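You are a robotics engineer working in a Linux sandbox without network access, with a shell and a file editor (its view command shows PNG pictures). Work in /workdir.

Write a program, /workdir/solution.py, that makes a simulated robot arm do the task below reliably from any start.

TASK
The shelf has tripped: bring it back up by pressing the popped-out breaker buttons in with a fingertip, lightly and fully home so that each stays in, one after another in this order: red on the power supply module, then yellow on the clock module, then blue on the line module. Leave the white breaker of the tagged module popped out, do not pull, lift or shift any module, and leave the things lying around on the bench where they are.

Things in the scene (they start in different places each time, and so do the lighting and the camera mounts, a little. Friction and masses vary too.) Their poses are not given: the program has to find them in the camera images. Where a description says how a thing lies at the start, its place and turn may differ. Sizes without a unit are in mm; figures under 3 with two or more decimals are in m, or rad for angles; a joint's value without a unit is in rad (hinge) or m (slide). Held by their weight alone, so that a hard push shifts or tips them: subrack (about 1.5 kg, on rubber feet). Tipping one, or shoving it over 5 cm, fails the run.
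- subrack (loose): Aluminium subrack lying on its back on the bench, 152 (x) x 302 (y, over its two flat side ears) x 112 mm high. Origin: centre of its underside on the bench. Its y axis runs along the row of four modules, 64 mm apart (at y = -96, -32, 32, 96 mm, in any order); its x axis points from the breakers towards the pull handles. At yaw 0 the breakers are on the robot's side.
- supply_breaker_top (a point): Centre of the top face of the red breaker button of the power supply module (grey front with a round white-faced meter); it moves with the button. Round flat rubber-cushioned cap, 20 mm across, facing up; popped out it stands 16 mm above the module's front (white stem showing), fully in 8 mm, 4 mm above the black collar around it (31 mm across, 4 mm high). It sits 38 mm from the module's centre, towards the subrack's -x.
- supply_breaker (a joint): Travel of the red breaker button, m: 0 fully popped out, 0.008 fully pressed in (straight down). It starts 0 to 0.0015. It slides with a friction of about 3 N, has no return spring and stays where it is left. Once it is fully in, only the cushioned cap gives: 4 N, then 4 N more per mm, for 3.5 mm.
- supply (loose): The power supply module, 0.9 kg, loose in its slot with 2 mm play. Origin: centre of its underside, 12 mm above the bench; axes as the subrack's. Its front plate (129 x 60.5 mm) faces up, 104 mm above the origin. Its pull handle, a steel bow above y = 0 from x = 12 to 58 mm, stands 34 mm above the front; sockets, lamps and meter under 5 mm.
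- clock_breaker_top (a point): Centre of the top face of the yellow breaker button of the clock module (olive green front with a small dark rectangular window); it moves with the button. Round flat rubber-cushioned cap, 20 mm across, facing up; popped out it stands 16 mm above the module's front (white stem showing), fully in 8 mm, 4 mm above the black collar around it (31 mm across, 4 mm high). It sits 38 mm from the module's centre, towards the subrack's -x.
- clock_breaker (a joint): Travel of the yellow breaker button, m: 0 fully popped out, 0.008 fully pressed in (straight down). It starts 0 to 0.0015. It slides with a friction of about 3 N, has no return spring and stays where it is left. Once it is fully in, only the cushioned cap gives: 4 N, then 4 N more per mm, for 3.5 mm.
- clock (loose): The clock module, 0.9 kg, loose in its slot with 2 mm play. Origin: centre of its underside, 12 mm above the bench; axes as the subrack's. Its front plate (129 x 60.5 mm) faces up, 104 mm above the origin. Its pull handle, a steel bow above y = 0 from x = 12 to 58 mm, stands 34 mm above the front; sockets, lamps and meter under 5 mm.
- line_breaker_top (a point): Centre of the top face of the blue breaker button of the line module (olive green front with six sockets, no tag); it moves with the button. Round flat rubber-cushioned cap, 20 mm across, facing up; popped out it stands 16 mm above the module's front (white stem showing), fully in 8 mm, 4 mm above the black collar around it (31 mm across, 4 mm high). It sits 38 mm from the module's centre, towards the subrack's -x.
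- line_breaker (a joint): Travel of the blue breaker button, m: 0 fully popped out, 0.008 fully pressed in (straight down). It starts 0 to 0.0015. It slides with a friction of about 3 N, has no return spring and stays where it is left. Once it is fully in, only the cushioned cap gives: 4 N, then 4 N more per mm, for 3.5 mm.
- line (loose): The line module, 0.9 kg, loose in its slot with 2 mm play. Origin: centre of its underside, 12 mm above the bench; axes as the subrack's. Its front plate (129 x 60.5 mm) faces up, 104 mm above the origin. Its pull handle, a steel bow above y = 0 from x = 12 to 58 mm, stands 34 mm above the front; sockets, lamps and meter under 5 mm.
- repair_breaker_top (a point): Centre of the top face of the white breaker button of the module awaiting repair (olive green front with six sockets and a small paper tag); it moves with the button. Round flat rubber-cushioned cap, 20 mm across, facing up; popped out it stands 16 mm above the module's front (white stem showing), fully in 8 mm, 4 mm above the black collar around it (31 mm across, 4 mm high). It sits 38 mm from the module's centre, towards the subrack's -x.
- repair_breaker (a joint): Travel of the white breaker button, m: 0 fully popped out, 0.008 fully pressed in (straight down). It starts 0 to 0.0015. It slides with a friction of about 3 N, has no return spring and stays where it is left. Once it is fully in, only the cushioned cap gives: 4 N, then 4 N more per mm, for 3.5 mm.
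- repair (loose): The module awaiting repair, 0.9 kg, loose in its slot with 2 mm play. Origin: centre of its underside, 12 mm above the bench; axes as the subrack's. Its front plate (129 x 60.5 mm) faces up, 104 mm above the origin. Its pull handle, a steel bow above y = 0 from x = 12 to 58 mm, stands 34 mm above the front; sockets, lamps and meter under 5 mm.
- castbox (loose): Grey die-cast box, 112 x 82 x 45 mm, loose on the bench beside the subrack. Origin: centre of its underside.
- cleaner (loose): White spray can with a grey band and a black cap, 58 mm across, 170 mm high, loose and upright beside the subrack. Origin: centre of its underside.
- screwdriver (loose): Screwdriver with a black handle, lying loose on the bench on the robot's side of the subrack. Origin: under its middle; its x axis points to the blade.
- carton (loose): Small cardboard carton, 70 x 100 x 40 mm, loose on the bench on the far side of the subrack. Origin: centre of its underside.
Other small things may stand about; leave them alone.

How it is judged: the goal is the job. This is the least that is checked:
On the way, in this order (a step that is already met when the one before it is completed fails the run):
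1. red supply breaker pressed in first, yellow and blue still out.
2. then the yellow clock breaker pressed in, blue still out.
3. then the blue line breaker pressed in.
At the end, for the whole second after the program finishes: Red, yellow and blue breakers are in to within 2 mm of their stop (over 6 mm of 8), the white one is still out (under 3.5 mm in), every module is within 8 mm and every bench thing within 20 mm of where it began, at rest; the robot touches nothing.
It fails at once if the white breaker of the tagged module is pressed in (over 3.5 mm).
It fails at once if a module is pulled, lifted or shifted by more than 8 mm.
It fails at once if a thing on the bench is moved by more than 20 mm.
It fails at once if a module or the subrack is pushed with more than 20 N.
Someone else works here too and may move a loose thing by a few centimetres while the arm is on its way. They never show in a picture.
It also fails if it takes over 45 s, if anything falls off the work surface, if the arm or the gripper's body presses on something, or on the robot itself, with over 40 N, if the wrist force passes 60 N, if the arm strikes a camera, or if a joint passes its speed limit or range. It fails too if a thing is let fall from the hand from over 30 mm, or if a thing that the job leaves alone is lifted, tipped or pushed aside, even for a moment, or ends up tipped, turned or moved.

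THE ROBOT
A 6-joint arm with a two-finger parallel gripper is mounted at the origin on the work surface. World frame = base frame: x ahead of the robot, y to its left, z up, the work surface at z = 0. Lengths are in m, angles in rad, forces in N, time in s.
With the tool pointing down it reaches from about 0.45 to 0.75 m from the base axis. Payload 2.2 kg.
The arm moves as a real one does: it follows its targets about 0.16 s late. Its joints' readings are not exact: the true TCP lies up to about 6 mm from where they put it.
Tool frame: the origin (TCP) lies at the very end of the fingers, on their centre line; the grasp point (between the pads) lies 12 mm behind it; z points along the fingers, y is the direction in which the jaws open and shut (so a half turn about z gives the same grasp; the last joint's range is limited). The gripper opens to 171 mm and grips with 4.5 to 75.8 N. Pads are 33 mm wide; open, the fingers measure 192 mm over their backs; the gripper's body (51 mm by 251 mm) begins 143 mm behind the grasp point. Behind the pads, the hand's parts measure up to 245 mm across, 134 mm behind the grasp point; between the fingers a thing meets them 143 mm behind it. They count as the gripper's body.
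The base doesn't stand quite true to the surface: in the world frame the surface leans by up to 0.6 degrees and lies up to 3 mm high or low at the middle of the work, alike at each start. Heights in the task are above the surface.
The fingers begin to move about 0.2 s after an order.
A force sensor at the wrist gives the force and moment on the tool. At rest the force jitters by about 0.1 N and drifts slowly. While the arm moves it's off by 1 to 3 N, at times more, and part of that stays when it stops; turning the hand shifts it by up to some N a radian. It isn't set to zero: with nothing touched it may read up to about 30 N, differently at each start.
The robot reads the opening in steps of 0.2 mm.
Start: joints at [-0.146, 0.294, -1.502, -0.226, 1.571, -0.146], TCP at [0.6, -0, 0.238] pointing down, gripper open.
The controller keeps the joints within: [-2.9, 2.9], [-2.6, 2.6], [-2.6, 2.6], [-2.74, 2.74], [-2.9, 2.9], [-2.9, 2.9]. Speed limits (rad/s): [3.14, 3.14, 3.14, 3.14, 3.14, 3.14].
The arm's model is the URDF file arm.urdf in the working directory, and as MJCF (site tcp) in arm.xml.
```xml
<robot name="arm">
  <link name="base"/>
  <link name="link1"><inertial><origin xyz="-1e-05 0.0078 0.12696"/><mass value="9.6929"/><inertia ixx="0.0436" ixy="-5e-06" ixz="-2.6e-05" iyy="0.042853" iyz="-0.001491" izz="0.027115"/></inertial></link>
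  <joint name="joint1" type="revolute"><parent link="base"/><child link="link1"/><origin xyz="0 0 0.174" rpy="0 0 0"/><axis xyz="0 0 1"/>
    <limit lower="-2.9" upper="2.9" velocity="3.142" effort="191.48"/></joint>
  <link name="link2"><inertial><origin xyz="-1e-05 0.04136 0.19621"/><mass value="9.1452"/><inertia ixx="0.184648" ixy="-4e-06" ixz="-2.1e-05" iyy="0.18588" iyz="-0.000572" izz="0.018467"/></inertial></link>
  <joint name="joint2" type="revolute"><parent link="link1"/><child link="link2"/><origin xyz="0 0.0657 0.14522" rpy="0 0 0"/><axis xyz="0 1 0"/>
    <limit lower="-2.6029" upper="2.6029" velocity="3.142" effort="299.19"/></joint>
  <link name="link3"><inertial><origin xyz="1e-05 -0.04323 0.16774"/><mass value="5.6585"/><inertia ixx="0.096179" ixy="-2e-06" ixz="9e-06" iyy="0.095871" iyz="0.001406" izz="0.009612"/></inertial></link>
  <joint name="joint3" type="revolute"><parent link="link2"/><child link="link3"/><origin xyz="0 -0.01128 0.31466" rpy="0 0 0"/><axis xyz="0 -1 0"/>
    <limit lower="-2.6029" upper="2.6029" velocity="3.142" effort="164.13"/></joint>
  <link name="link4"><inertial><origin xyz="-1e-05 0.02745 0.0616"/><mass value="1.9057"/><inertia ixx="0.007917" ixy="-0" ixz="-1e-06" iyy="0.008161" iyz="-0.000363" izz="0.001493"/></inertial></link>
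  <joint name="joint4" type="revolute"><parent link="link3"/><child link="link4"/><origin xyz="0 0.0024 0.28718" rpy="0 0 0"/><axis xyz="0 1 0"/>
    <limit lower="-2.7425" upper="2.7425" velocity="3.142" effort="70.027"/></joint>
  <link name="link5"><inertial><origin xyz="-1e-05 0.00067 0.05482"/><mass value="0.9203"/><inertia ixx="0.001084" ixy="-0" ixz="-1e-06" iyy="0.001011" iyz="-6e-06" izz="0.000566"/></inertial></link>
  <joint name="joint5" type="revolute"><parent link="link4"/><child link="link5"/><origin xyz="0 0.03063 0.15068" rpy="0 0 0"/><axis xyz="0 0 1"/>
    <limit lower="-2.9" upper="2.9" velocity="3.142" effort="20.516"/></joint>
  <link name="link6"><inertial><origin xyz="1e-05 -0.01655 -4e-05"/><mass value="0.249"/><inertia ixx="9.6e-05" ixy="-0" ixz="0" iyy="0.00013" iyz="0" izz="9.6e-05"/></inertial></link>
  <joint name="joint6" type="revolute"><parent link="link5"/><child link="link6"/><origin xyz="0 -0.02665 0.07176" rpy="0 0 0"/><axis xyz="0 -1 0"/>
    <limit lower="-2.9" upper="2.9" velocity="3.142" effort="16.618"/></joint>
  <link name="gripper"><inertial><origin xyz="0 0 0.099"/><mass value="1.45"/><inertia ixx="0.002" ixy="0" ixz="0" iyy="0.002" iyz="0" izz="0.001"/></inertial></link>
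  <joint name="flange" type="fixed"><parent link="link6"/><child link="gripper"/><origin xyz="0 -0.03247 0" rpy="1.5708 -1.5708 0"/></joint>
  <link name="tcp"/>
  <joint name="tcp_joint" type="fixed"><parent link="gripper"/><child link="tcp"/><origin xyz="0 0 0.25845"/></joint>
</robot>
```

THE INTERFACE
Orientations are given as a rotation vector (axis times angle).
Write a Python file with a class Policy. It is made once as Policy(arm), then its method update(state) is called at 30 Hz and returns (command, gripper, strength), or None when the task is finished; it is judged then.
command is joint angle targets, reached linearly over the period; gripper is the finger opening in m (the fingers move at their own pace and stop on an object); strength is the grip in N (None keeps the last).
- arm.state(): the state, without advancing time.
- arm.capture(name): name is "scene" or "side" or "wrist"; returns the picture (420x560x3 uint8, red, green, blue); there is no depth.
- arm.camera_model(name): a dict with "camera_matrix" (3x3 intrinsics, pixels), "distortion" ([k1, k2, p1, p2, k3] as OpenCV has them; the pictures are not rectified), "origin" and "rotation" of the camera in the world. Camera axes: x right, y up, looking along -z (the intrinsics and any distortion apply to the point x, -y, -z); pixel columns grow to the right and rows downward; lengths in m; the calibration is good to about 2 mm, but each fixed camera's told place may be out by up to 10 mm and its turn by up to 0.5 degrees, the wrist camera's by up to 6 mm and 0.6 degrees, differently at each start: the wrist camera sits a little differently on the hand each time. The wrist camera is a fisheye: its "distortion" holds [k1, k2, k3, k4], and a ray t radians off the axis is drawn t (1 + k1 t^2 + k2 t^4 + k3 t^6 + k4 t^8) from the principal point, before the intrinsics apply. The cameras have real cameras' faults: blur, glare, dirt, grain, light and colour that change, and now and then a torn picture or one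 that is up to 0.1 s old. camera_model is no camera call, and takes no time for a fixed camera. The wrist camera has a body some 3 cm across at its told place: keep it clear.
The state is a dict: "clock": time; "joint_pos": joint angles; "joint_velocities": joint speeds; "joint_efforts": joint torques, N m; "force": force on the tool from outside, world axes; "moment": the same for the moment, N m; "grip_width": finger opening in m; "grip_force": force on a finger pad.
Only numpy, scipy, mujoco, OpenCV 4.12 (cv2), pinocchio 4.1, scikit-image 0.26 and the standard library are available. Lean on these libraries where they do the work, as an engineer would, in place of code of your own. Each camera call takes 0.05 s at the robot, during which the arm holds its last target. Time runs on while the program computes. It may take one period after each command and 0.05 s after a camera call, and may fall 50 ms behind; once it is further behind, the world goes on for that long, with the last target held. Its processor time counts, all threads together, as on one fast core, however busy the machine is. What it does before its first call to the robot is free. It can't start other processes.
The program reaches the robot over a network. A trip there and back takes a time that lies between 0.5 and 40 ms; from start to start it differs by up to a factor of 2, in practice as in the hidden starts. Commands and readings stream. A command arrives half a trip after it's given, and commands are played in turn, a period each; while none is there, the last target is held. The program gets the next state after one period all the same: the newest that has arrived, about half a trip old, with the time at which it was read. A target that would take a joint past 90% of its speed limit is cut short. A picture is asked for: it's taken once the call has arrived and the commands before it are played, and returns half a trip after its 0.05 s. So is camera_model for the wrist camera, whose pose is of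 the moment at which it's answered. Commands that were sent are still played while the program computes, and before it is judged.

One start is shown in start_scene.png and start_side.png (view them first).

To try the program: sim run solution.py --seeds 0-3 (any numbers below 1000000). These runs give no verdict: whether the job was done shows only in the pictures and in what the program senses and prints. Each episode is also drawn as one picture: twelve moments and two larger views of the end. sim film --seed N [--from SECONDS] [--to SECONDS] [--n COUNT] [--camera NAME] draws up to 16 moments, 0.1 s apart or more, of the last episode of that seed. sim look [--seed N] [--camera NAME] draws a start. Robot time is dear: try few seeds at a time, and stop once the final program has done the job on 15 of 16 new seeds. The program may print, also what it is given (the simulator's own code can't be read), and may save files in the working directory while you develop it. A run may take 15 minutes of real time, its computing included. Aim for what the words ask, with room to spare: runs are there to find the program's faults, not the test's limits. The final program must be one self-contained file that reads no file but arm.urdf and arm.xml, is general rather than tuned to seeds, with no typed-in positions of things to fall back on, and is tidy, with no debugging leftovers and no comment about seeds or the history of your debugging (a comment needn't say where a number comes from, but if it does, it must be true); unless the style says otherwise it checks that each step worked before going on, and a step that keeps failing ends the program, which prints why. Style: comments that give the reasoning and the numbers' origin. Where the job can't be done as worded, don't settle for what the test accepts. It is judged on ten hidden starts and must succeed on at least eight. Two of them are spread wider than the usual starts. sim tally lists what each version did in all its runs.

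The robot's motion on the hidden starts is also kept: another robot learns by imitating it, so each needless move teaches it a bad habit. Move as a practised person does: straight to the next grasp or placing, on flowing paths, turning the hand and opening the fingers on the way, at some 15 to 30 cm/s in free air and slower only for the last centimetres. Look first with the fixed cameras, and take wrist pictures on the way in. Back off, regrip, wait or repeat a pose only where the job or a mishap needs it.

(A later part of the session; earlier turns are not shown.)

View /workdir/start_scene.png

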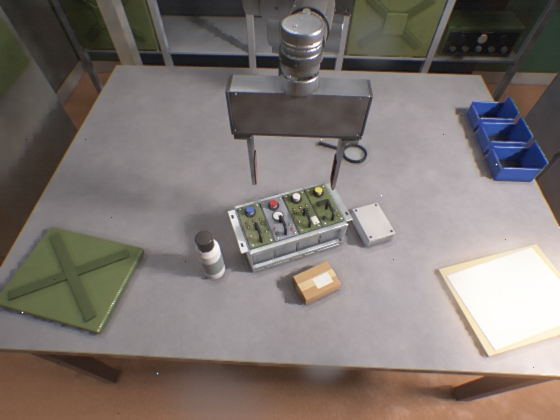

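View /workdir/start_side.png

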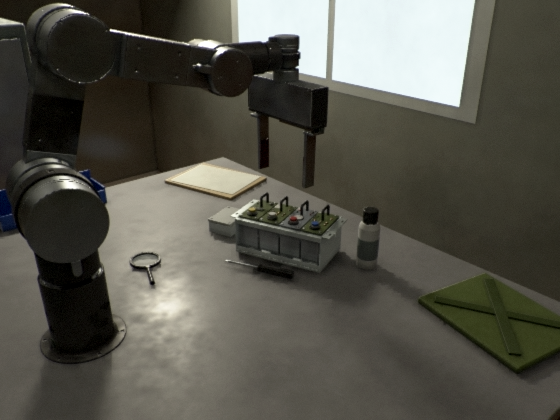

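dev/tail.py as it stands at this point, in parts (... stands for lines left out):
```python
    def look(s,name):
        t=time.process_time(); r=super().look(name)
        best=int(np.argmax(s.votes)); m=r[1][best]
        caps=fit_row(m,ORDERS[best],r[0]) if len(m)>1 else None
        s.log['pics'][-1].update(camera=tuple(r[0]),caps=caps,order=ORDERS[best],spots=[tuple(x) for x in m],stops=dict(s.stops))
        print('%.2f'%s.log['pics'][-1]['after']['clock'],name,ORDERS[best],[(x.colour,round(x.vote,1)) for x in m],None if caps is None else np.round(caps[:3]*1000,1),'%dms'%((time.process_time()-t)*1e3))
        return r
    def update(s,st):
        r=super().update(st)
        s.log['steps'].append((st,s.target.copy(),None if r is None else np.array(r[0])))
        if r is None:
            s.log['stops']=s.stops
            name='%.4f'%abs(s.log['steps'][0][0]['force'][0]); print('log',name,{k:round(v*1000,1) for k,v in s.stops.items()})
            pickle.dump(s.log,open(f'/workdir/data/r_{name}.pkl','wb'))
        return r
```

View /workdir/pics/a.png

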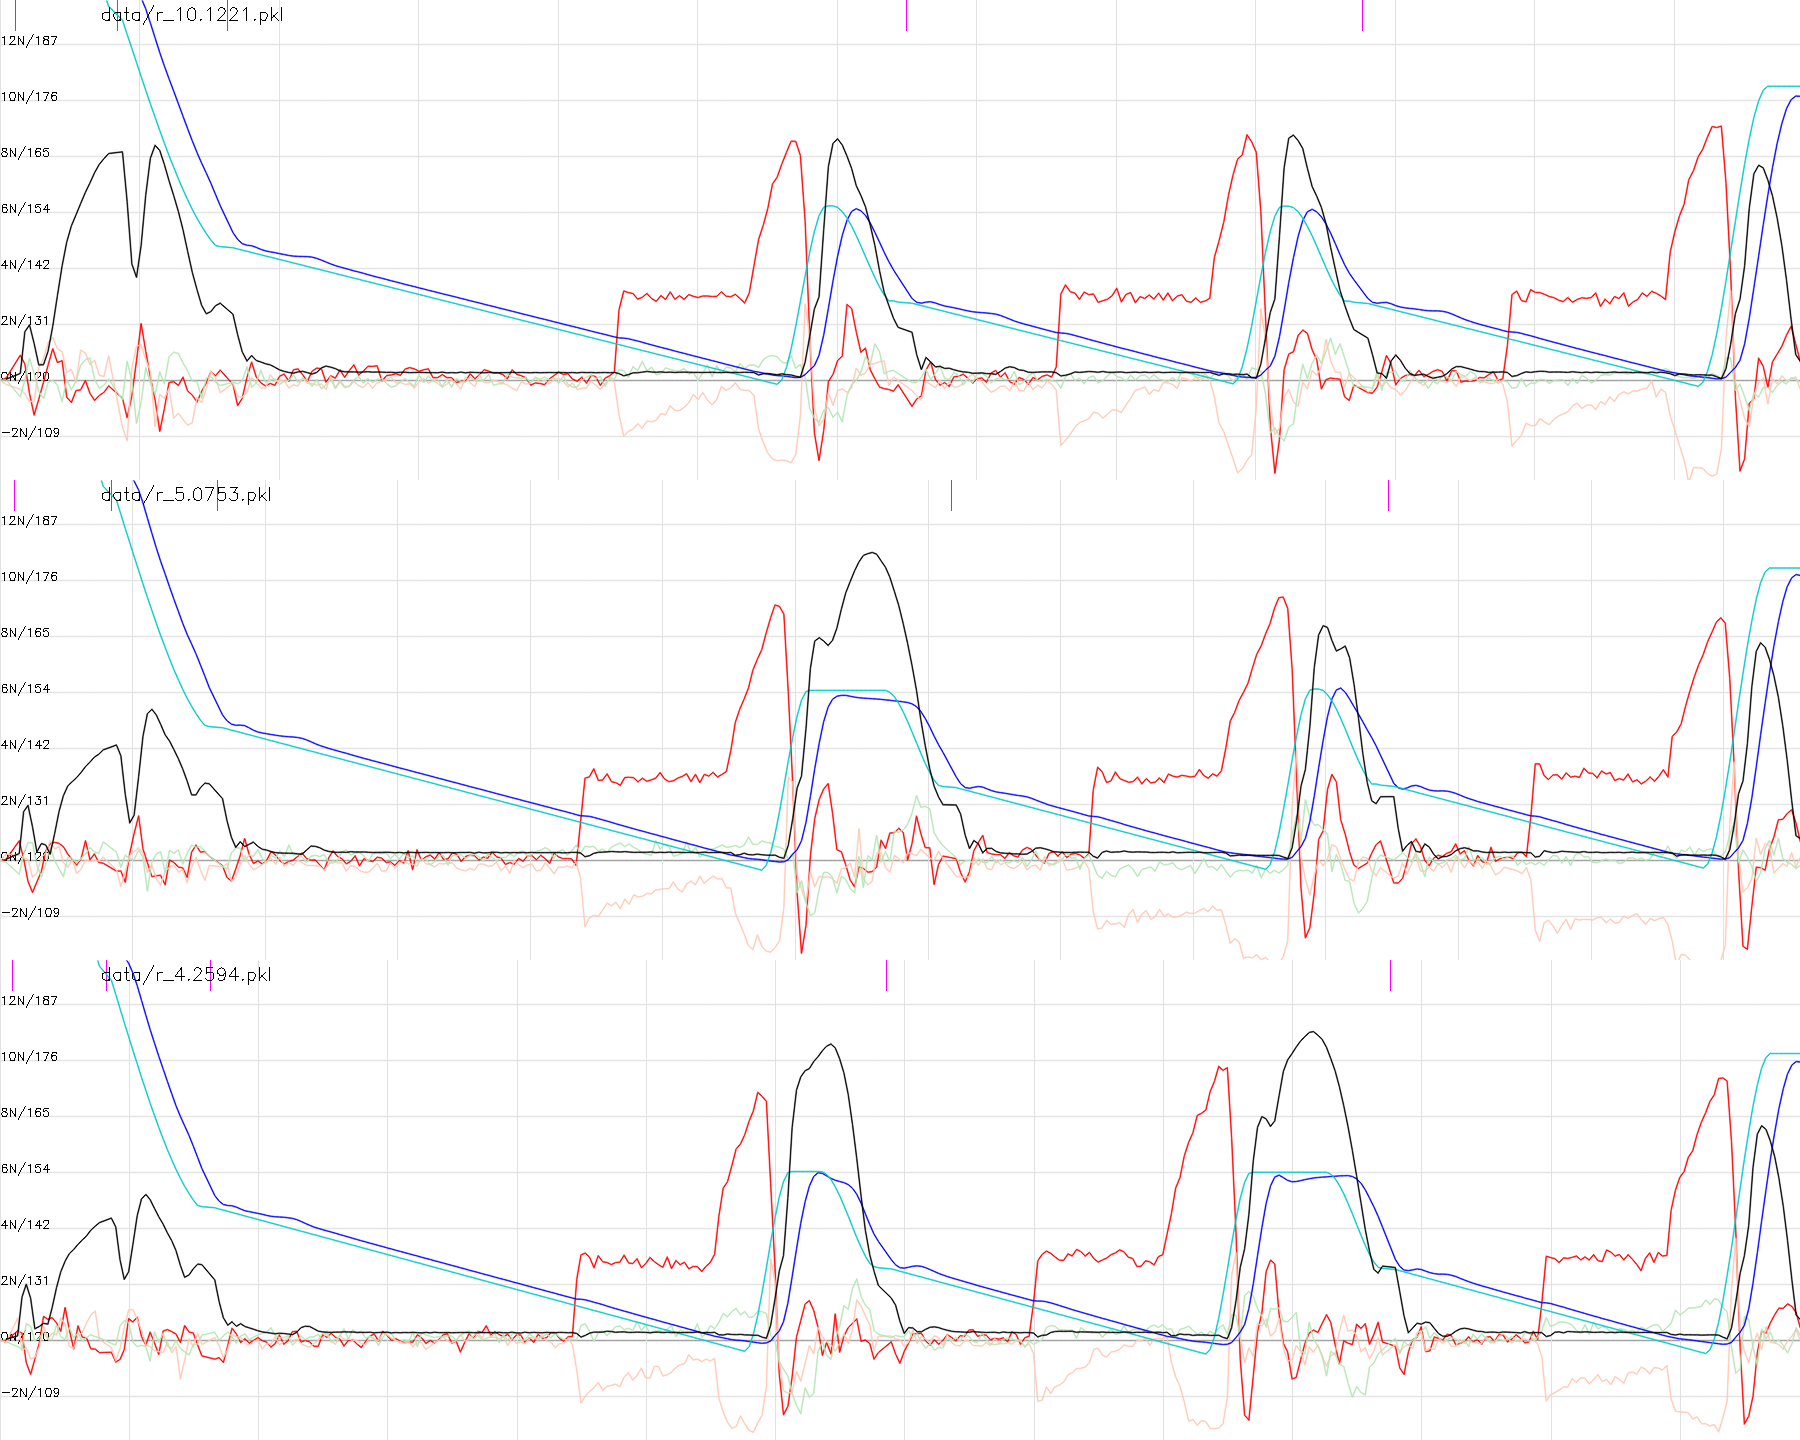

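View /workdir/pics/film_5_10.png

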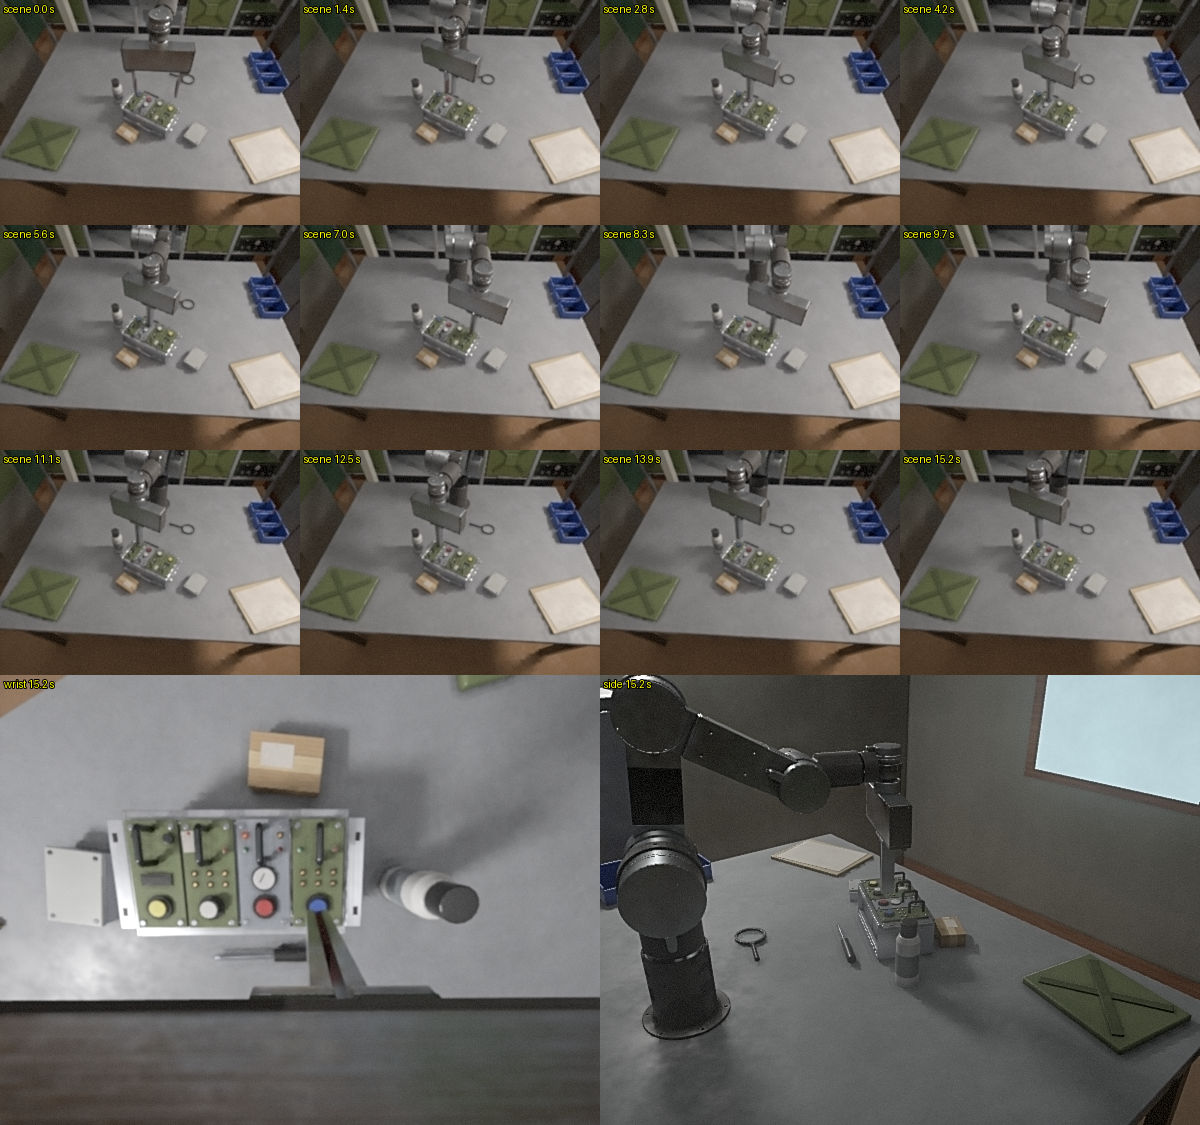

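```bash
cd /workdir; cat > solution.py <<'E'
"""Reset the tripped shelf: press the red, yellow and blue breakers home, in that order.

The four caps stand in a row at a known pitch and height, so any one picture, redrawn as a
plan view at that height, gives the row's place.  The fixed cameras give the order of the
colours and a first aim.  The wrist camera corrects the aim on the way in and again above each
cap, since the subrack may be moved meanwhile.  The shut fingers make one flat fingertip, and
the depth of each press is found by feel, since heights are only known to about a centimetre.

Lengths are in m, forces in N, times in s.  Places in the plan are complex numbers, x + iy.
"""
import itertools
from collections import deque, namedtuple

import cv2
import mujoco
import numpy as np
from scipy.interpolate import CubicHermiteSpline
from scipy.spatial.transform import Rotation

cv2.setNumThreads(1)    # processor time counts over all threads, so more of them gain nothing

# --- From the task's description ---------------------------------------------------------------
PERIOD = 1 / 30
COLOURS = ("red", "yellow", "blue", "white")    # the first three are pressed, in this order
PITCH = 0.064
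SLOTS = PITCH * (np.arange(4) - 1.5)            # along the row, from its middle
ORDERS = np.array(list(itertools.permutations(range(4))))   # each gives the slot of each colour
CAP_RADIUS = 0.010
CAP_OUT = 0.012 + 0.104 + 0.016                 # module's underside + its front + popped-out cap
HANDLE_ABOVE_CAP = 0.034 - 0.016
CAN_TOP = 0.170                                 # the tallest thing near the subrack
TRAVEL, LEAST_TRAVEL = 0.008, 0.008 - 0.0015    # a button may start up to 1.5 mm in
CUSHION_PRELOAD, CUSHION_STIFFNESS = 4.0, 4000.0
FINGER_WIDTH, FINGER_THICKNESS, FINGER_LENGTH = 0.033, (0.192 - 0.171) / 2, 0.143 + 0.012
HEIGHT_DOUBT = 0.010                            # 6 mm of the arm, 3 mm of the surface, its lean

# --- Seeing ------------------------------------------------------------------------------------
CELL = 0.002                                    # pixel of the plan view: ten across a cap
WORK_AREA = 0.58 + 0j, (0.56, 0.80)             # middle and size; the arm's reach with a margin
ROW_AREA = 0.36, 0.40                           # holds the 0.19 m row, turned and moved by 8 cm
# Contrast of a plainly visible cap of each colour, as measured in scene pictures (the wrist
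# camera's is higher).  Yellow's is lowest because the olive front around it is yellowish too.
CLEAR_CONTRAST = 0.28, 0.17, 0.25, 0.30
SLOT_TOLERANCE = 0.007                          # 2 mm of play in each module, and blur
PICTURE_AGE = 0.03                              # at return: about half the 0.05 s call

# --- Moving ------------------------------------------------------------------------------------
DOWN = np.diag([1.0, -1.0, -1.0])               # tool pointing down, jaws along y
GRIP = 20.0                                     # only has to keep the fingers together
CRUISE = 0.28                                   # top speed in free air
HOP = HANDLE_ABOVE_CAP + 0.014                  # between caps: above the handles and the white cap
HOVER = HANDLE_ABOVE_CAP + 0.006                # last look: a moved handle cannot be hit yet
LOOKOUT = 0.22                                  # from here the fingertip hides no cap below it
AIM_TOLERANCE = 0.008                           # corrected on the way down; the tip is 21 mm wide
ATTEMPTS = 4

# --- Pressing ----------------------------------------------------------------------------------
# The arm runs about 0.2 s behind (servo, sampling, network), so it goes on that long after
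# anything is felt.  At TOUCH_SPEED that is 5 mm, within the button's travel; at CREEP_SPEED it
# is 1.4 mm, under 6 N more in the cushion, which keeps a press well below the 20 N allowed.
SINK_SPEED, TOUCH_SPEED, CREEP_SPEED = 0.06, 0.025, 0.007
TOUCH_FORCE = 1.5                               # half the button's sliding friction
HOME_FORCE = 6.0                                # twice that friction: only the stop can give it

Camera = namedtuple("Camera", "matrix distortion origin rotation fisheye")
Spot = namedtuple("Spot", "colour place vote")  # a cap-like spot; a plain cap has a vote of 1


class Row(namedtuple("Row", "middle along order")):
    """The row of caps: its middle, the step per metre along it and the slot of each colour."""

    def cap(self, colour):
        return self.middle + self.along * SLOTS[self.order[colour]]


class Failure(Exception):
    """A step that did not work, with the reason."""


def plan(point):
    return complex(point[0], point[1])


def read_camera(arm, name):
    model = arm.camera_model(name)
    return Camera(np.array(model["camera_matrix"], float), np.array(model["distortion"], float),
                  np.array(model["origin"], float),
                  Rotation.from_rotvec(model["rotation"]).as_matrix(), name == "wrist")


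def project(camera, points):
    """Pixels of world points."""
    rays = ((points - camera.origin) @ camera.rotation * (1, -1, -1)).reshape(-1, 1, 3)
    lens = cv2.fisheye.projectPoints if camera.fisheye else cv2.projectPoints
    return lens(rays, np.zeros(3), np.zeros(3), camera.matrix, camera.distortion)[0]


def plan_view(image, camera, middle, size):
    """The picture as seen from straight above at the caps' height, and its first cell's place."""
    step = 10   # a lens is smooth: project every tenth cell and interpolate between them
    counts = np.ceil(np.array(size) / (step * CELL)).astype(int)
    corner = middle - plan(counts * step - 1) * CELL / 2
    x, y = np.meshgrid(*((np.arange(n) * step + (step - 1) / 2) * CELL for n in counts))
    points = np.stack([corner.real + x, corner.imag + y, np.full_like(x, CAP_OUT)], axis=-1)
    pixels = project(camera, points.reshape(-1, 3)).reshape(*x.shape, 2).astype(np.float32)
    grid = cv2.resize(pixels, None, fx=step, fy=step)
    return cv2.remap(image, grid, None, cv2.INTER_LINEAR, borderMode=cv2.BORDER_REPLICATE), corner


def find_spots(image, camera, middle, size):
    """Up to four spots per colour where a cap-sized disc has more of it than its collar has."""
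    view, corner = plan_view(image, camera, middle, size)
    # Bench, subrack and hand are grey and fill most of the view, which gives the white balance.
    grey = np.median(view[::6, ::6].reshape(-1, 3), axis=0) + 1
    r, g, b = (c * np.float32(grey.mean() / level) for c, level in zip(cv2.split(view), grey))
    low, high = cv2.min(cv2.min(r, g), b), cv2.max(cv2.max(r, g), b)
    tints = r - cv2.max(g, b), cv2.min(r, g) - b, b - (r + g) / 2, low - (high - low) / 2
    # Contrast is taken relative to brightness, so shadow and exposure drop out; the floor of
    # 25 grey levels keeps the grain of dark parts from counting.
    brightness = cv2.blur(high, (7, 7)) + 25

    n = 7       # cells from a cap's centre to its black collar, which spans 10 to 15.5 mm
    radius = np.hypot(*np.mgrid[-n:n + 1, -n:n + 1])
    face = (radius * CELL < 0.85 * CAP_RADIUS).astype(np.float32)[3:-3, 3:-3]
    ring = (abs(radius - n) < 0.5).astype(np.uint8)
    spots = []
    for colour, tint in enumerate(tints):
        tint = np.maximum(tint, 0)
        inside = cv2.filter2D(tint, -1, face / face.sum())
        # The ring's strongest part counts half, which rejects the corners of larger patches.
        ring_mean = cv2.filter2D(tint, -1, ring / ring.sum())
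        ring_most = cv2.dilate(cv2.blur(tint, (3, 3)), ring)
        vote = (inside - (ring_mean + ring_most) / 2) / brightness / CLEAR_CONTRAST[colour]
        peaks = (vote == cv2.dilate(vote, np.ones((9, 9), np.uint8))) & (vote > 0.3)
        found = map(tuple, np.argwhere(peaks[n:-n, n:-n]) + n)
        for v, u in sorted(found, key=lambda cell: -vote[cell])[:4]:
            top = cv2.moments(np.maximum(inside[v - 4:v + 5, u - 4:u + 5] - 0.7 * inside[v, u], 0))
            cell = complex(u - 4, v - 4) + complex(top["m10"], top["m01"]) / top["m00"]
            spots.append(Spot(colour, corner + CELL * cell, min(float(vote[v, u]), 1.0)))
    return spots


def clear_of_fingers(spots, camera, tip, turn, opening):
    """Drop the spots that a finger covers: they are its red pad, or part of a cap and off centre."""
    for side in (-1, 1):
        corners = np.array(list(itertools.product(
            (-FINGER_WIDTH / 2, FINGER_WIDTH / 2),
            (side * opening / 2, side * (opening / 2 + FINGER_THICKNESS)), (0, -FINGER_LENGTH))))
        rays = tip + corners @ turn.T - camera.origin
        shadow = camera.origin[:2] + rays[:, :2] * (CAP_OUT - camera.origin[2]) / rays[:, 2:]
        hull = cv2.convexHull(shadow.astype(np.float32))
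        spots = [s for s in spots
                 if cv2.pointPolygonTest(hull, (s.place.real, s.place.imag), True) < -CAP_RADIUS]
    return spots


def match_rows(spots):
    """For each of ORDERS, the spots of the row that fits best.  Any two caps can span a row."""
    scores, matches = np.zeros(len(ORDERS)), [[] for _ in ORDERS]
    for a, b in itertools.permutations(spots, 2):
        gap = b.place - a.place     # slots are counted towards the robot's left
        steps = round(abs(gap) / PITCH)
        # The doubt in height puts up to 5% of doubt on the plan view's scale.
        if (a.colour == b.colour or gap.imag < 0 or not 1 <= steps <= 3
                or abs(abs(gap) - steps * PITCH) > 0.003 + 0.05 * abs(gap)):
            continue
        offsets = [((s.place - a.place) / gap * steps, s) for s in spots]
        in_line = [(round(i.real), s) for i, s in offsets
                   if abs(i - round(i.real)) * PITCH < SLOT_TOLERANCE]
        for first in range(4 - steps):  # the slots that a may be in
            table = {(s.colour, first + i): s for i, s in in_line if 0 <= first + i < 4}
            votes = np.zeros((4, 4))
            for colour_and_slot, spot in table.items():
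                votes[colour_and_slot] = spot.vote
            total = votes[np.arange(4), ORDERS].sum(axis=1)
            fits = (ORDERS[:, a.colour] == first) & (ORDERS[:, b.colour] == first + steps)
            for k in np.flatnonzero(fits & (total > scores)):
                scores[k] = total[k]
                matches[k] = [table[key] for key in enumerate(ORDERS[k]) if key in table]
    return matches


def support(spots):
    return sum(spot.vote for spot in spots)


def fit_row(spots, order, camera):
    """The least-squares row through the matched spots."""
    design = np.array([[1, SLOTS[order[s.colour]]] for s in spots], complex)
    middle, along = np.linalg.lstsq(design, np.array([s.place for s in spots]), rcond=None)[0]
    if camera.fisheye:
        # Up close, a pitch that looks too long or short shows the error in height: undo it.
        below = plan(camera.origin)
        middle = below + (middle - below) / abs(along)
    return Row(middle, along / abs(along), order)


def felt_sliding(trace, stop):
    """Whether a press's (height, force) trace shows the button's friction on the way to the stop.

    Every button slides at 3 to 6 mm above its stop and none is touched at over 9 mm, so the
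    step in force between the two tells a breaker from a collar or front plate hit by mistake.
    """
    above, force = np.array(trace).T - [[stop], [0]]
    sliding, free = force[(above > 0.003) & (above < 0.006)], force[above > TRAVEL + 0.001]
    return len(sliding) > 0 and len(free) > 0 and np.median(sliding) - np.median(free) > TOUCH_FORCE


class Kinematics:
    def __init__(self):
        self.model = mujoco.MjModel.from_xml_path("arm.xml")
        self.data = mujoco.MjData(self.model)
        self.tcp = self.data.site("tcp")

    def forward(self, joints):
        self.data.qpos[:] = joints
        mujoco.mj_kinematics(self.model, self.data)
        return self.tcp.xpos.copy(), self.tcp.xmat.reshape(3, 3).copy()

    def inverse(self, position, rotation, joints):
        """Newton steps from the last joint targets, which keeps the arm in the same posture."""
        jacobian = np.zeros((6, 6))
        for _ in range(20):
            tip, turn = self.forward(joints)
            error = np.r_[position - tip, Rotation.from_matrix(rotation @ turn.T).as_rotvec()]
            if np.linalg.norm(error) < 1e-5:
                if np.all(abs(joints) < self.model.jnt_range[:, 1] - 0.02):
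                    return joints
                break
            mujoco.mj_comPos(self.model, self.data)
            mujoco.mj_jacSite(self.model, self.data, jacobian[:3], jacobian[3:], self.tcp.id)
            joints = joints + np.linalg.solve(jacobian, error)
        raise Failure(f"the point {np.round(position, 3)} is out of reach")


class Policy:
    """The job is written as generators that yield one command per period."""

    def __init__(self, arm):
        self.kinematics = Kinematics()
        self.arm = arm
        self.state = arm.state()
        self.joints = np.array(self.state["joint_pos"])
        tip, turn = self.kinematics.forward(self.joints)
        wrist = read_camera(arm, "wrist")
        self.mount = wrist._replace(origin=turn.T @ (wrist.origin - tip),
                                    rotation=turn.T @ wrist.rotation)

        # The target is a height and, planned apart from it, a course: x, y and the hand's turn
        # from DOWN as a rotation vector, both on the program's own clock t.
        self.t, self.z = 0.0, tip[2]
        start = np.r_[tip[:2], Rotation.from_matrix(turn @ DOWN).as_rotvec()]
        self.course = CubicHermiteSpline([-1, 0], [start, start], np.zeros((2, 5)))

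        self.votes = np.zeros(len(ORDERS))  # for each order of the colours, over all pictures
        self.row = None
        self.stops = {}                     # height of each pressed cap, in the arm's own terms
        self.script = self.run()

    def update(self, state):
        self.state = state
        return next(self.script, None)

    # --- The job -------------------------------------------------------------------------------

    def run(self):
        try:
            yield from self.survey()
            for colour in range(3):
                yield from self.reset_breaker(colour)
            print("Red, yellow and blue breakers are home.")
        except Failure as why:
            print(f"Stopped: {why}.")
            self.course = CubicHermiteSpline([-1, 0], [self.held] * 2, np.zeros((2, 5)))
        if self.z < self.cap_top() + HOP:
            yield from self.rise(self.cap_top() + 0.05)

    def reset_breaker(self, colour):
        for _ in range(ATTEMPTS):
            yield from self.travel(colour)
            aim = self.row.cap(colour)
            if not (yield from self.check_row(colour)):
                why = "the wrist camera could not make out the row"
                yield from self.rise(LOOKOUT)
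                yield from self.survey()
            elif abs(self.row.cap(colour) - aim) > AIM_TOLERANCE:
                why = "it was not where it had been seen before"
            else:
                why = yield from self.press(colour)
                if why is None:
                    return
            print(f"The {COLOURS[colour]} breaker is not pressed yet: {why}.")
        raise Failure(f"the {COLOURS[colour]} breaker failed {ATTEMPTS} times; last, {why}")

    # --- Looking -------------------------------------------------------------------------------

    def look(self, name):
        """Take a picture and count its votes.  Gives the camera and the spots for each order."""
        image = self.arm.capture(name)
        area = WORK_AREA if self.row is None else (self.row.middle, ROW_AREA)
        if name == "wrist":
            state = self.arm.state()
            tip, turn = self.kinematics.forward(
                state["joint_pos"] - PICTURE_AGE * state["joint_velocities"])
            camera = self.mount._replace(origin=tip + turn @ self.mount.origin,
                                         rotation=turn @ self.mount.rotation)
            spots = clear_of_fingers(find_spots(image, camera, *area),
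                                     camera, tip, turn, state["grip_width"])
        else:
            camera = read_camera(self.arm, name)
            spots = find_spots(image, camera, *area)
        # A pressed cap is under the plan view's plane, so it lies further along its line of sight.
        below, further = plan(camera.origin), 1 + TRAVEL / (camera.origin[2] - CAP_OUT)
        matches = match_rows([s._replace(place=below + (s.place - below) * further)
                              if s.colour in self.stops else s for s in spots])
        self.votes += [support(match) for match in matches]
        return camera, matches

    def survey(self):
        """Find the row from a standstill.  The scene picture is enough if it shows all four caps.

        With an end cap hidden two orders tie, and further cameras are asked; the fingers are
        shutting meanwhile, which uncovers what they hid.
        """
        self.row, views = None, []
        for name in ("scene", "side", "wrist") * 6:
            yield self.command()
            views.append(self.look(name))
            second, best = np.argsort(self.votes)[-2:]
            camera, matches = max(views, key=lambda view: support(view[1][best]))
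            if self.votes[best] - self.votes[second] > 0.5 and support(matches[best]) > 2.3:
                self.row = fit_row(matches[best], ORDERS[best], camera)
                return
        raise Failure("the row of breakers could not be made out in any camera")

    def sight(self):
        """The row as one wrist picture shows it, or None.

        The fingertip hides the cap it is over, so the aim rests on the other three.
        """
        camera, matches = self.look("wrist")
        best = np.argmax(self.votes)
        spots, order = matches[best], ORDERS[best]
        if support(spots) < 1.5:
            return None
        row = fit_row(spots, order, camera)
        if support(spots) > 2.3:
            return row
        # Two spots could be a chance pair, such as a cap and the meter, which lies at least
        # 9 degrees off the row.  They count only if they keep its direction, to 4 degrees.
        if abs(np.angle(row.along / self.row.along)) > np.radians(4):
            return None
        middle = np.mean([s.place - self.row.along * SLOTS[order[s.colour]] for s in spots])
        return Row(middle, self.row.along, order)

    def check_row(self, colour):
        """Renew the row from above a cap.  A picture may be torn or old, so news needs two."""
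        last = self.row
        for _ in range(5):
            row = self.sight()
            if row is not None:
                if any(abs(row.cap(colour) - known.cap(colour)) < AIM_TOLERANCE
                       for known in (self.row, last)):
                    self.row = row
                    return True
                last = row
            yield self.command()
        return False

    # --- Moving --------------------------------------------------------------------------------

    def command(self, profile=None):
        """One period further along the course and the height profile, with the fingers shut."""
        self.t += PERIOD
        z = self.z if profile is None else float(profile(min(self.t, profile.x[-1])))
        place = self.course(np.clip(self.t, *self.course.x))
        turn = Rotation.from_rotvec(place[2:]).as_matrix() @ DOWN
        self.joints = self.kinematics.inverse(np.r_[place[:2], z], turn, self.joints)
        self.held, self.z = place, z
        return self.joints, 0.0, GRIP

    def steer(self, colour, start, end):
        """Bend the course, without a jump in speed, to be over the cap at the time end.

        The hand turns with the row, so that the camera sees the other caps beside the fingers.
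        """
        cap, now = self.row.cap(colour), np.clip(self.t, *self.course.x)
        goal = [cap.real, cap.imag, 0, 0, np.angle(self.row.along / 1j)]
        self.course = CubicHermiteSpline([start, end], [self.course(now), goal],
                                         [self.course(now, 1), np.zeros(5)])

    def height(self):
        return self.kinematics.forward(self.state["joint_pos"])[0][2]

    def cap_top(self):
        """Height of a popped-out cap: as felt at the presses so far, else as described."""
        return np.mean(list(self.stops.values())) + TRAVEL if self.stops else CAP_OUT

    def travel(self, colour):
        """One flowing move that ends at HOVER over the cap, already sinking towards it."""
        # A cubic's top speed is 1.5 times its mean.
        needed = 1.5 * abs(self.row.cap(colour) - plan(self.held)) / CRUISE
        if self.z > CAN_TOP:
            yield from self.come_in(colour, needed)
        else:
            yield from self.hop(colour, needed)

    def come_in(self, colour, needed):
        """From high up.  The hand stays above the spray can until it is over the row."""
        # The fingers take about 1.5 s to shut; after 0.9 s they are too narrow to reach the can.
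        start, end = self.t, self.t + max(needed, 0.9)
        self.steer(colour, start, end)
        profile = CubicHermiteSpline([start, end - 0.15, end + 0.22],
                                     [self.z, CAN_TOP + 0.018, self.cap_top() + HOVER],
                                     [0, -0.09, -SINK_SPEED])
        while self.t < (start + end) / 2:
            yield self.command(profile)
        # A picture holds the target for two periods.  Gaining one before and one after it lets
        # the lagging arm glide through.
        self.t += PERIOD
        yield self.command(profile)
        self.row = self.sight() or self.row
        self.steer(colour, self.t, end)
        self.t += PERIOD
        while self.t < profile.x[-1]:
            yield self.command(profile)

    def hop(self, colour, needed):
        """From cap to cap in a low arch.  The tip lifts off first, so it drags nothing along."""
        start = self.t + 0.1
        end = start + max(needed, 0.5)
        self.steer(colour, start, end)
        top = self.cap_top()
        # The profile outlasts the course so that the lagging arm has arrived for the picture.
        profile = CubicHermiteSpline([self.t, self.t + 0.42, end - 0.12, end + 0.12],
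                                     [self.z, top + HOP, top + HOP, top + HOVER],
                                     [0, 0, 0, -SINK_SPEED])
        while self.t < profile.x[-1]:
            yield self.command(profile)

    def rise(self, z):
        """Straight up to a standstill, allowing 0.2 s for the arm's lag."""
        end = self.t + max(1.5 * abs(z - self.z) / CRUISE, 0.45)
        profile = CubicHermiteSpline([self.t, end], [self.z, z], [0, 0])
        while self.t < end + 0.2:
            yield self.command(profile)

    # --- Pressing ------------------------------------------------------------------------------

    def press(self, colour):
        """Sink onto the cap until its stop pushes back.  Gives None if it is home, else why not."""
        self.steer(colour, self.t, self.t + 0.25)   # done before the tip can touch
        # After the first press only the surface's lean and the buttons' start are in doubt.
        doubt = 0.003 if self.stops else HEIGHT_DOUBT
        top = self.cap_top()
        # The sensor has an offset that wanders, so its zero is the median of the last 0.5 s in air.
        in_air = deque([self.state["force"][2]], maxlen=15)
        trace, touched_at, firm = [], None, 0
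        while firm < 2:     # two readings running, so that no single spike ends the press
            z, force = self.height(), self.state["force"][2]
            trace.append((z, force))
            push = force - np.median(in_air)
            if push < TOUCH_FORCE or (z > top + doubt and push < HOME_FORCE):
                in_air.append(force)
                touched_at = None
            elif touched_at is None:
                touched_at = z
            firm = firm + 1 if push > HOME_FORCE else 0
            if z < top - TRAVEL - doubt - 0.002:
                return "no stop was felt"

            # Ease down to TOUCH_SPEED where the cap may begin, to CREEP_SPEED where it may stop.
            stop = top - TRAVEL if touched_at is None else touched_at - LEAST_TRAVEL
            speed = min(np.clip((self.z - top - doubt) / 0.08, TOUCH_SPEED, SINK_SPEED),
                        max((self.z - stop) / 0.06, CREEP_SPEED))
            if not firm:
                self.z -= speed * PERIOD
            if firm < 2:
                yield self.command()

        if self.state["grip_width"] > 0.005:
            return "the fingers were not shut"
        stop = z + (push - CUSHION_PRELOAD) / CUSHION_STIFFNESS
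        # A stop level with an earlier one is a breaker's too: the collar is 4 mm lower.
        level = bool(self.stops) and abs(stop - (top - TRAVEL)) < 0.002
        if not (felt_sliding(trace, stop) or level):
            return "the fingertip met something that did not slide like a breaker"
        self.stops[colour] = stop
        return None
E
python - <<'E'
s=open('/workdir/solution.py').read()
s=s.replace("""        start = np.r_[tip[:2], Rotation.from_matrix(turn @ DOWN).as_rotvec()]
        self.course = CubicHermiteSpline([-1, 0], [start, start], np.zeros((2, 5)))
""","""        self.place = np.r_[tip[:2], Rotation.from_matrix(turn @ DOWN).as_rotvec()]
        self.halt()
""").replace("""            self.course = CubicHermiteSpline([-1, 0], [self.held] * 2, np.zeros((2, 5)))
""","""            self.halt()
""").replace("self.held","self.place").replace("""    def steer(""",'''    def halt(self):
        """End the course where it is."""
        self.course = CubicHermiteSpline([self.t - 1, self.t], [self.place] * 2, np.zeros((2, 5)))

    def steer(''').replace("""        # from DOWN as a rotation vector, both on the program's own clock t.""","""        # from DOWN as a rotation vector, over the program's own clock t.""")
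open('/workdir/solution.py','w').write(s)
s=open('/workdir/dev/tail.py').read()
s=s.replace("caps=fit_row(m,ORDERS[best],r[0]) if","caps=np.array([fit_row(m,ORDERS[best],r[0]).cap(c) for c in range(4)]) if").replace("s.target.copy()","np.r_[s.place[:2],s.z,s.place[4]]").replace("round(v*1000,1)","round(float(v)*1000,1)")
s+='''
_fs=felt_sliding
def felt_sliding(trace,stop):
    a,f=np.array(trace).T-[[stop],[0]]
    sl=f[(a>.003)&(a<.006)];fr=f[a>.009]
    print('   slide %.1f N (n=%d,%d) stop %.1f'%(np.median(sl)-np.median(fr),len(sl),len(fr),stop*1e3))
    return _fs(trace,stop)
'''
open('/workdir/dev/tail.py','w').write(s)
E
dev/mk.sh; sim run dev/logged.py --seeds 30-33; python dev/pl.py 4
```

View /workdir/pics/a.png

```text
seed 30: ran (8.99 s)
  peaks (forces smoothed over 0.04 s; joint_speed as a share of its limit): {'wrist_N': 8.49, 'joint_speed': 0.34}
  printed:
    0.11 scene [2 1 0 3] [(0, 1.0), (1, 1.0), (2, 1.0), (3, 1.0)] [446.6+101.2j 477.3 +45.1j 508.1 -11.j ] 41ms
    0.70 wrist [2 1 0 3] [(1, 1.0), (2, 1.0)] [427.1+99.5j 460.8+45.j  494.5 -9.4j] 8ms
    1.36 wrist [2 1 0 3] [(0, 1.0), (1, 1.0), (2, 1.0), (3, 1.0)] [432.9+98.1j 464.7+42.6j 496.6-12.9j] 9ms
       slide 3.0 N (n=4,27) stop 122.3
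    3.55 wrist [2 1 0 3] [(0, 1.0), (2, 1.0), (3, 1.0)] [432.8+98.6j 464.7+43.1j 496.6-12.4j] 10ms
       slide 3.0 N (n=3,21) stop 121.7
    5.72 wrist [2 1 0 3] [(0, 1.0), (1, 1.0), (3, 1.0)] [434.5+97.6j 466.1+42.j  497.7-13.6j] 9ms
       slide 2.8 N (n=3,21) stop 121.3
    Red, yellow and blue breakers are home.
    log 2.7908 {0: 122.3, 1: 121.7, 2: 121.3}
seed 31: ran (9.07 s)
  peaks (forces smoothed over 0.04 s; joint_speed as a share of its limit): {'wrist_N': 8.95, 'joint_speed': 0.26}
  printed:
    0.11 scene [3 2 1 0] [(0, 1.0), (1, 1.0), (2, 1.0), (3, 1.0)] [558.2+46.8j 535.9-13.2j 513.6-73.2j] 38ms
    0.68 wrist [3 2 1 0] [(0, 1.0), (1, 1.0)] [562.5+49.8j 537.4 -9.j  512.3-67.9j] 8ms
    1.31 wrist [3 2 1 0] [(0, 1.0), (1, 1.0), (2, 1.0), (3, 1.0)] [561.5+47.8j 538.2-11.8j 514.9-71.4j] 9ms
       slide 2.9 N (n=4,28) stop 121.0
    3.73 wrist [3 2 1 0] [(0, 1.0), (2, 1.0), (3, 1.0)] [560.5+47.6j 537.6-12.2j 514.7-71.9j] 13ms
       slide 2.8 N (n=3,20) stop 121.0
    5.80 wrist [3 2 1 0] [(0, 1.0), (1, 1.0), (3, 1.0)] [561.4+47.4j 538. -12.2j 514.6-71.7j] 12ms
       slide 3.1 N (n=3,20) stop 120.9
    Red, yellow and blue breakers are home.
    log 14.0587 {0: 121.0, 1: 121.0, 2: 120.9}
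seed 32: ran (10.72 s)
  peaks (forces smoothed over 0.04 s; joint_speed as a share of its limit): {'wrist_N': 8.42, 'joint_speed': 0.24}
  printed:
    0.11 scene [3 1 0 2] [(0, 1.0), (1, 1.0), (2, 1.0), (3, 1.0)] [420.9+216.8j 437.6 +89.9j 445.9 +26.5j] 39ms
    0.97 wrist [3 1 0 2] [(0, 1.0), (1, 1.0), (2, 1.0)] [424.7+226.4j 440.6 +99.4j 448.6 +35.9j] 9ms
    1.91 wrist [3 1 0 2] [(1, 1.0), (2, 1.0), (3, 1.0)] [429.4+217.9j 443.3 +90.6j 450.2 +27.j ] 8ms
    2.01 wrist [3 1 0 2] [(1, 1.0), (2, 1.0), (3, 1.0)] [429.1+217.9j 443.1 +90.6j 450.1 +27.j ] 8ms
    The red breaker is not pressed yet: it was not where it had been seen before.
    2.81 wrist [3 1 0 2] [(1, 1.0), (2, 1.0), (3, 1.0)] [429.8+218.2j 443.7 +91.j  450.7 +27.4j] 12ms
       slide 3.1 N (n=3,26) stop 122.9
    5.34 wrist [3 1 0 2] [(0, 1.0), (2, 1.0), (3, 1.0)] [430. +216.8j 446.3 +89.8j 454.4 +26.3j] 10ms
       slide 3.2 N (n=4,21) stop 122.3
    7.44 wrist [3 1 0 2] [(0, 1.0), (1, 1.0), (3, 1.0)] [431. +218.7j 446.4 +91.6j 454.1 +28.1j] 9ms
       slide 2.8 N (n=3,21) stop 121.8
    Red, yellow and blue breakers are home.
    log 5.3883 {0: 122.9, 1: 122.3, 2: 121.8}
seed 33: ran (10.32 s)
  peaks (forces smoothed over 0.04 s; joint_speed as a share of its limit): {'wrist_N': 8.31, 'joint_speed': 0.26}
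  printed:
    0.11 scene [3 1 0 2] [(0, 1.0), (1, 1.0), (2, 1.0), (3, 0.9)] [432.2+167.j  427.5 +39.1j 425.2 -24.8j] 37ms
    0.84 wrist [3 1 0 2] [(1, 1.0), (2, 1.0), (3, 1.0)] [432.6+176.j 429.2 +48.j 427.4 -16.j] 11ms
    1.64 wrist [3 1 0 2] [(1, 1.0), (2, 1.0), (3, 1.0)] [433. +167.j 430.  +39.j 428.6 -25.j] 10ms
    1.73 wrist [3 1 0 2] [(1, 1.0), (2, 1.0), (3, 1.0)] [432.8+166.6j 429.8 +38.6j 428.3 -25.4j] 8ms
    The red breaker is not pressed yet: it was not where it had been seen before.
    2.52 wrist [3 1 0 2] [(1, 1.0), (2, 1.0), (3, 1.0)] [433.5+167.1j 430.4 +39.1j 428.9 -24.9j] 9ms
       slide 2.6 N (n=4,26) stop 122.6
    5.05 wrist [3 1 0 2] [(0, 1.0), (2, 1.0), (3, 1.0)] [439.6+170.5j 433.5 +42.7j 430.5 -21.3j] 11ms
       slide 3.1 N (n=4,20) stop 122.1
    7.08 wrist [3 1 0 2] [(0, 0.7), (1, 1.0), (3, 1.0)] [438.7+171.6j 433.  +43.7j 430.1 -20.3j] 9ms
       slide 2.8 N (n=4,20) stop 121.9
    Red, yellow and blue breakers are home.
    log 0.7230 {0: 122.6, 1: 122.1, 2: 121.9}
seed 30 drawn, picture: /workdir/pics/film_9_30.png
seed 31 drawn, picture: /workdir/pics/film_9_31.png
seed 32 drawn, picture: /workdir/pics/film_9_32.png
seed 33 drawn, picture: /workdir/pics/film_9_33.png
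4 run
```

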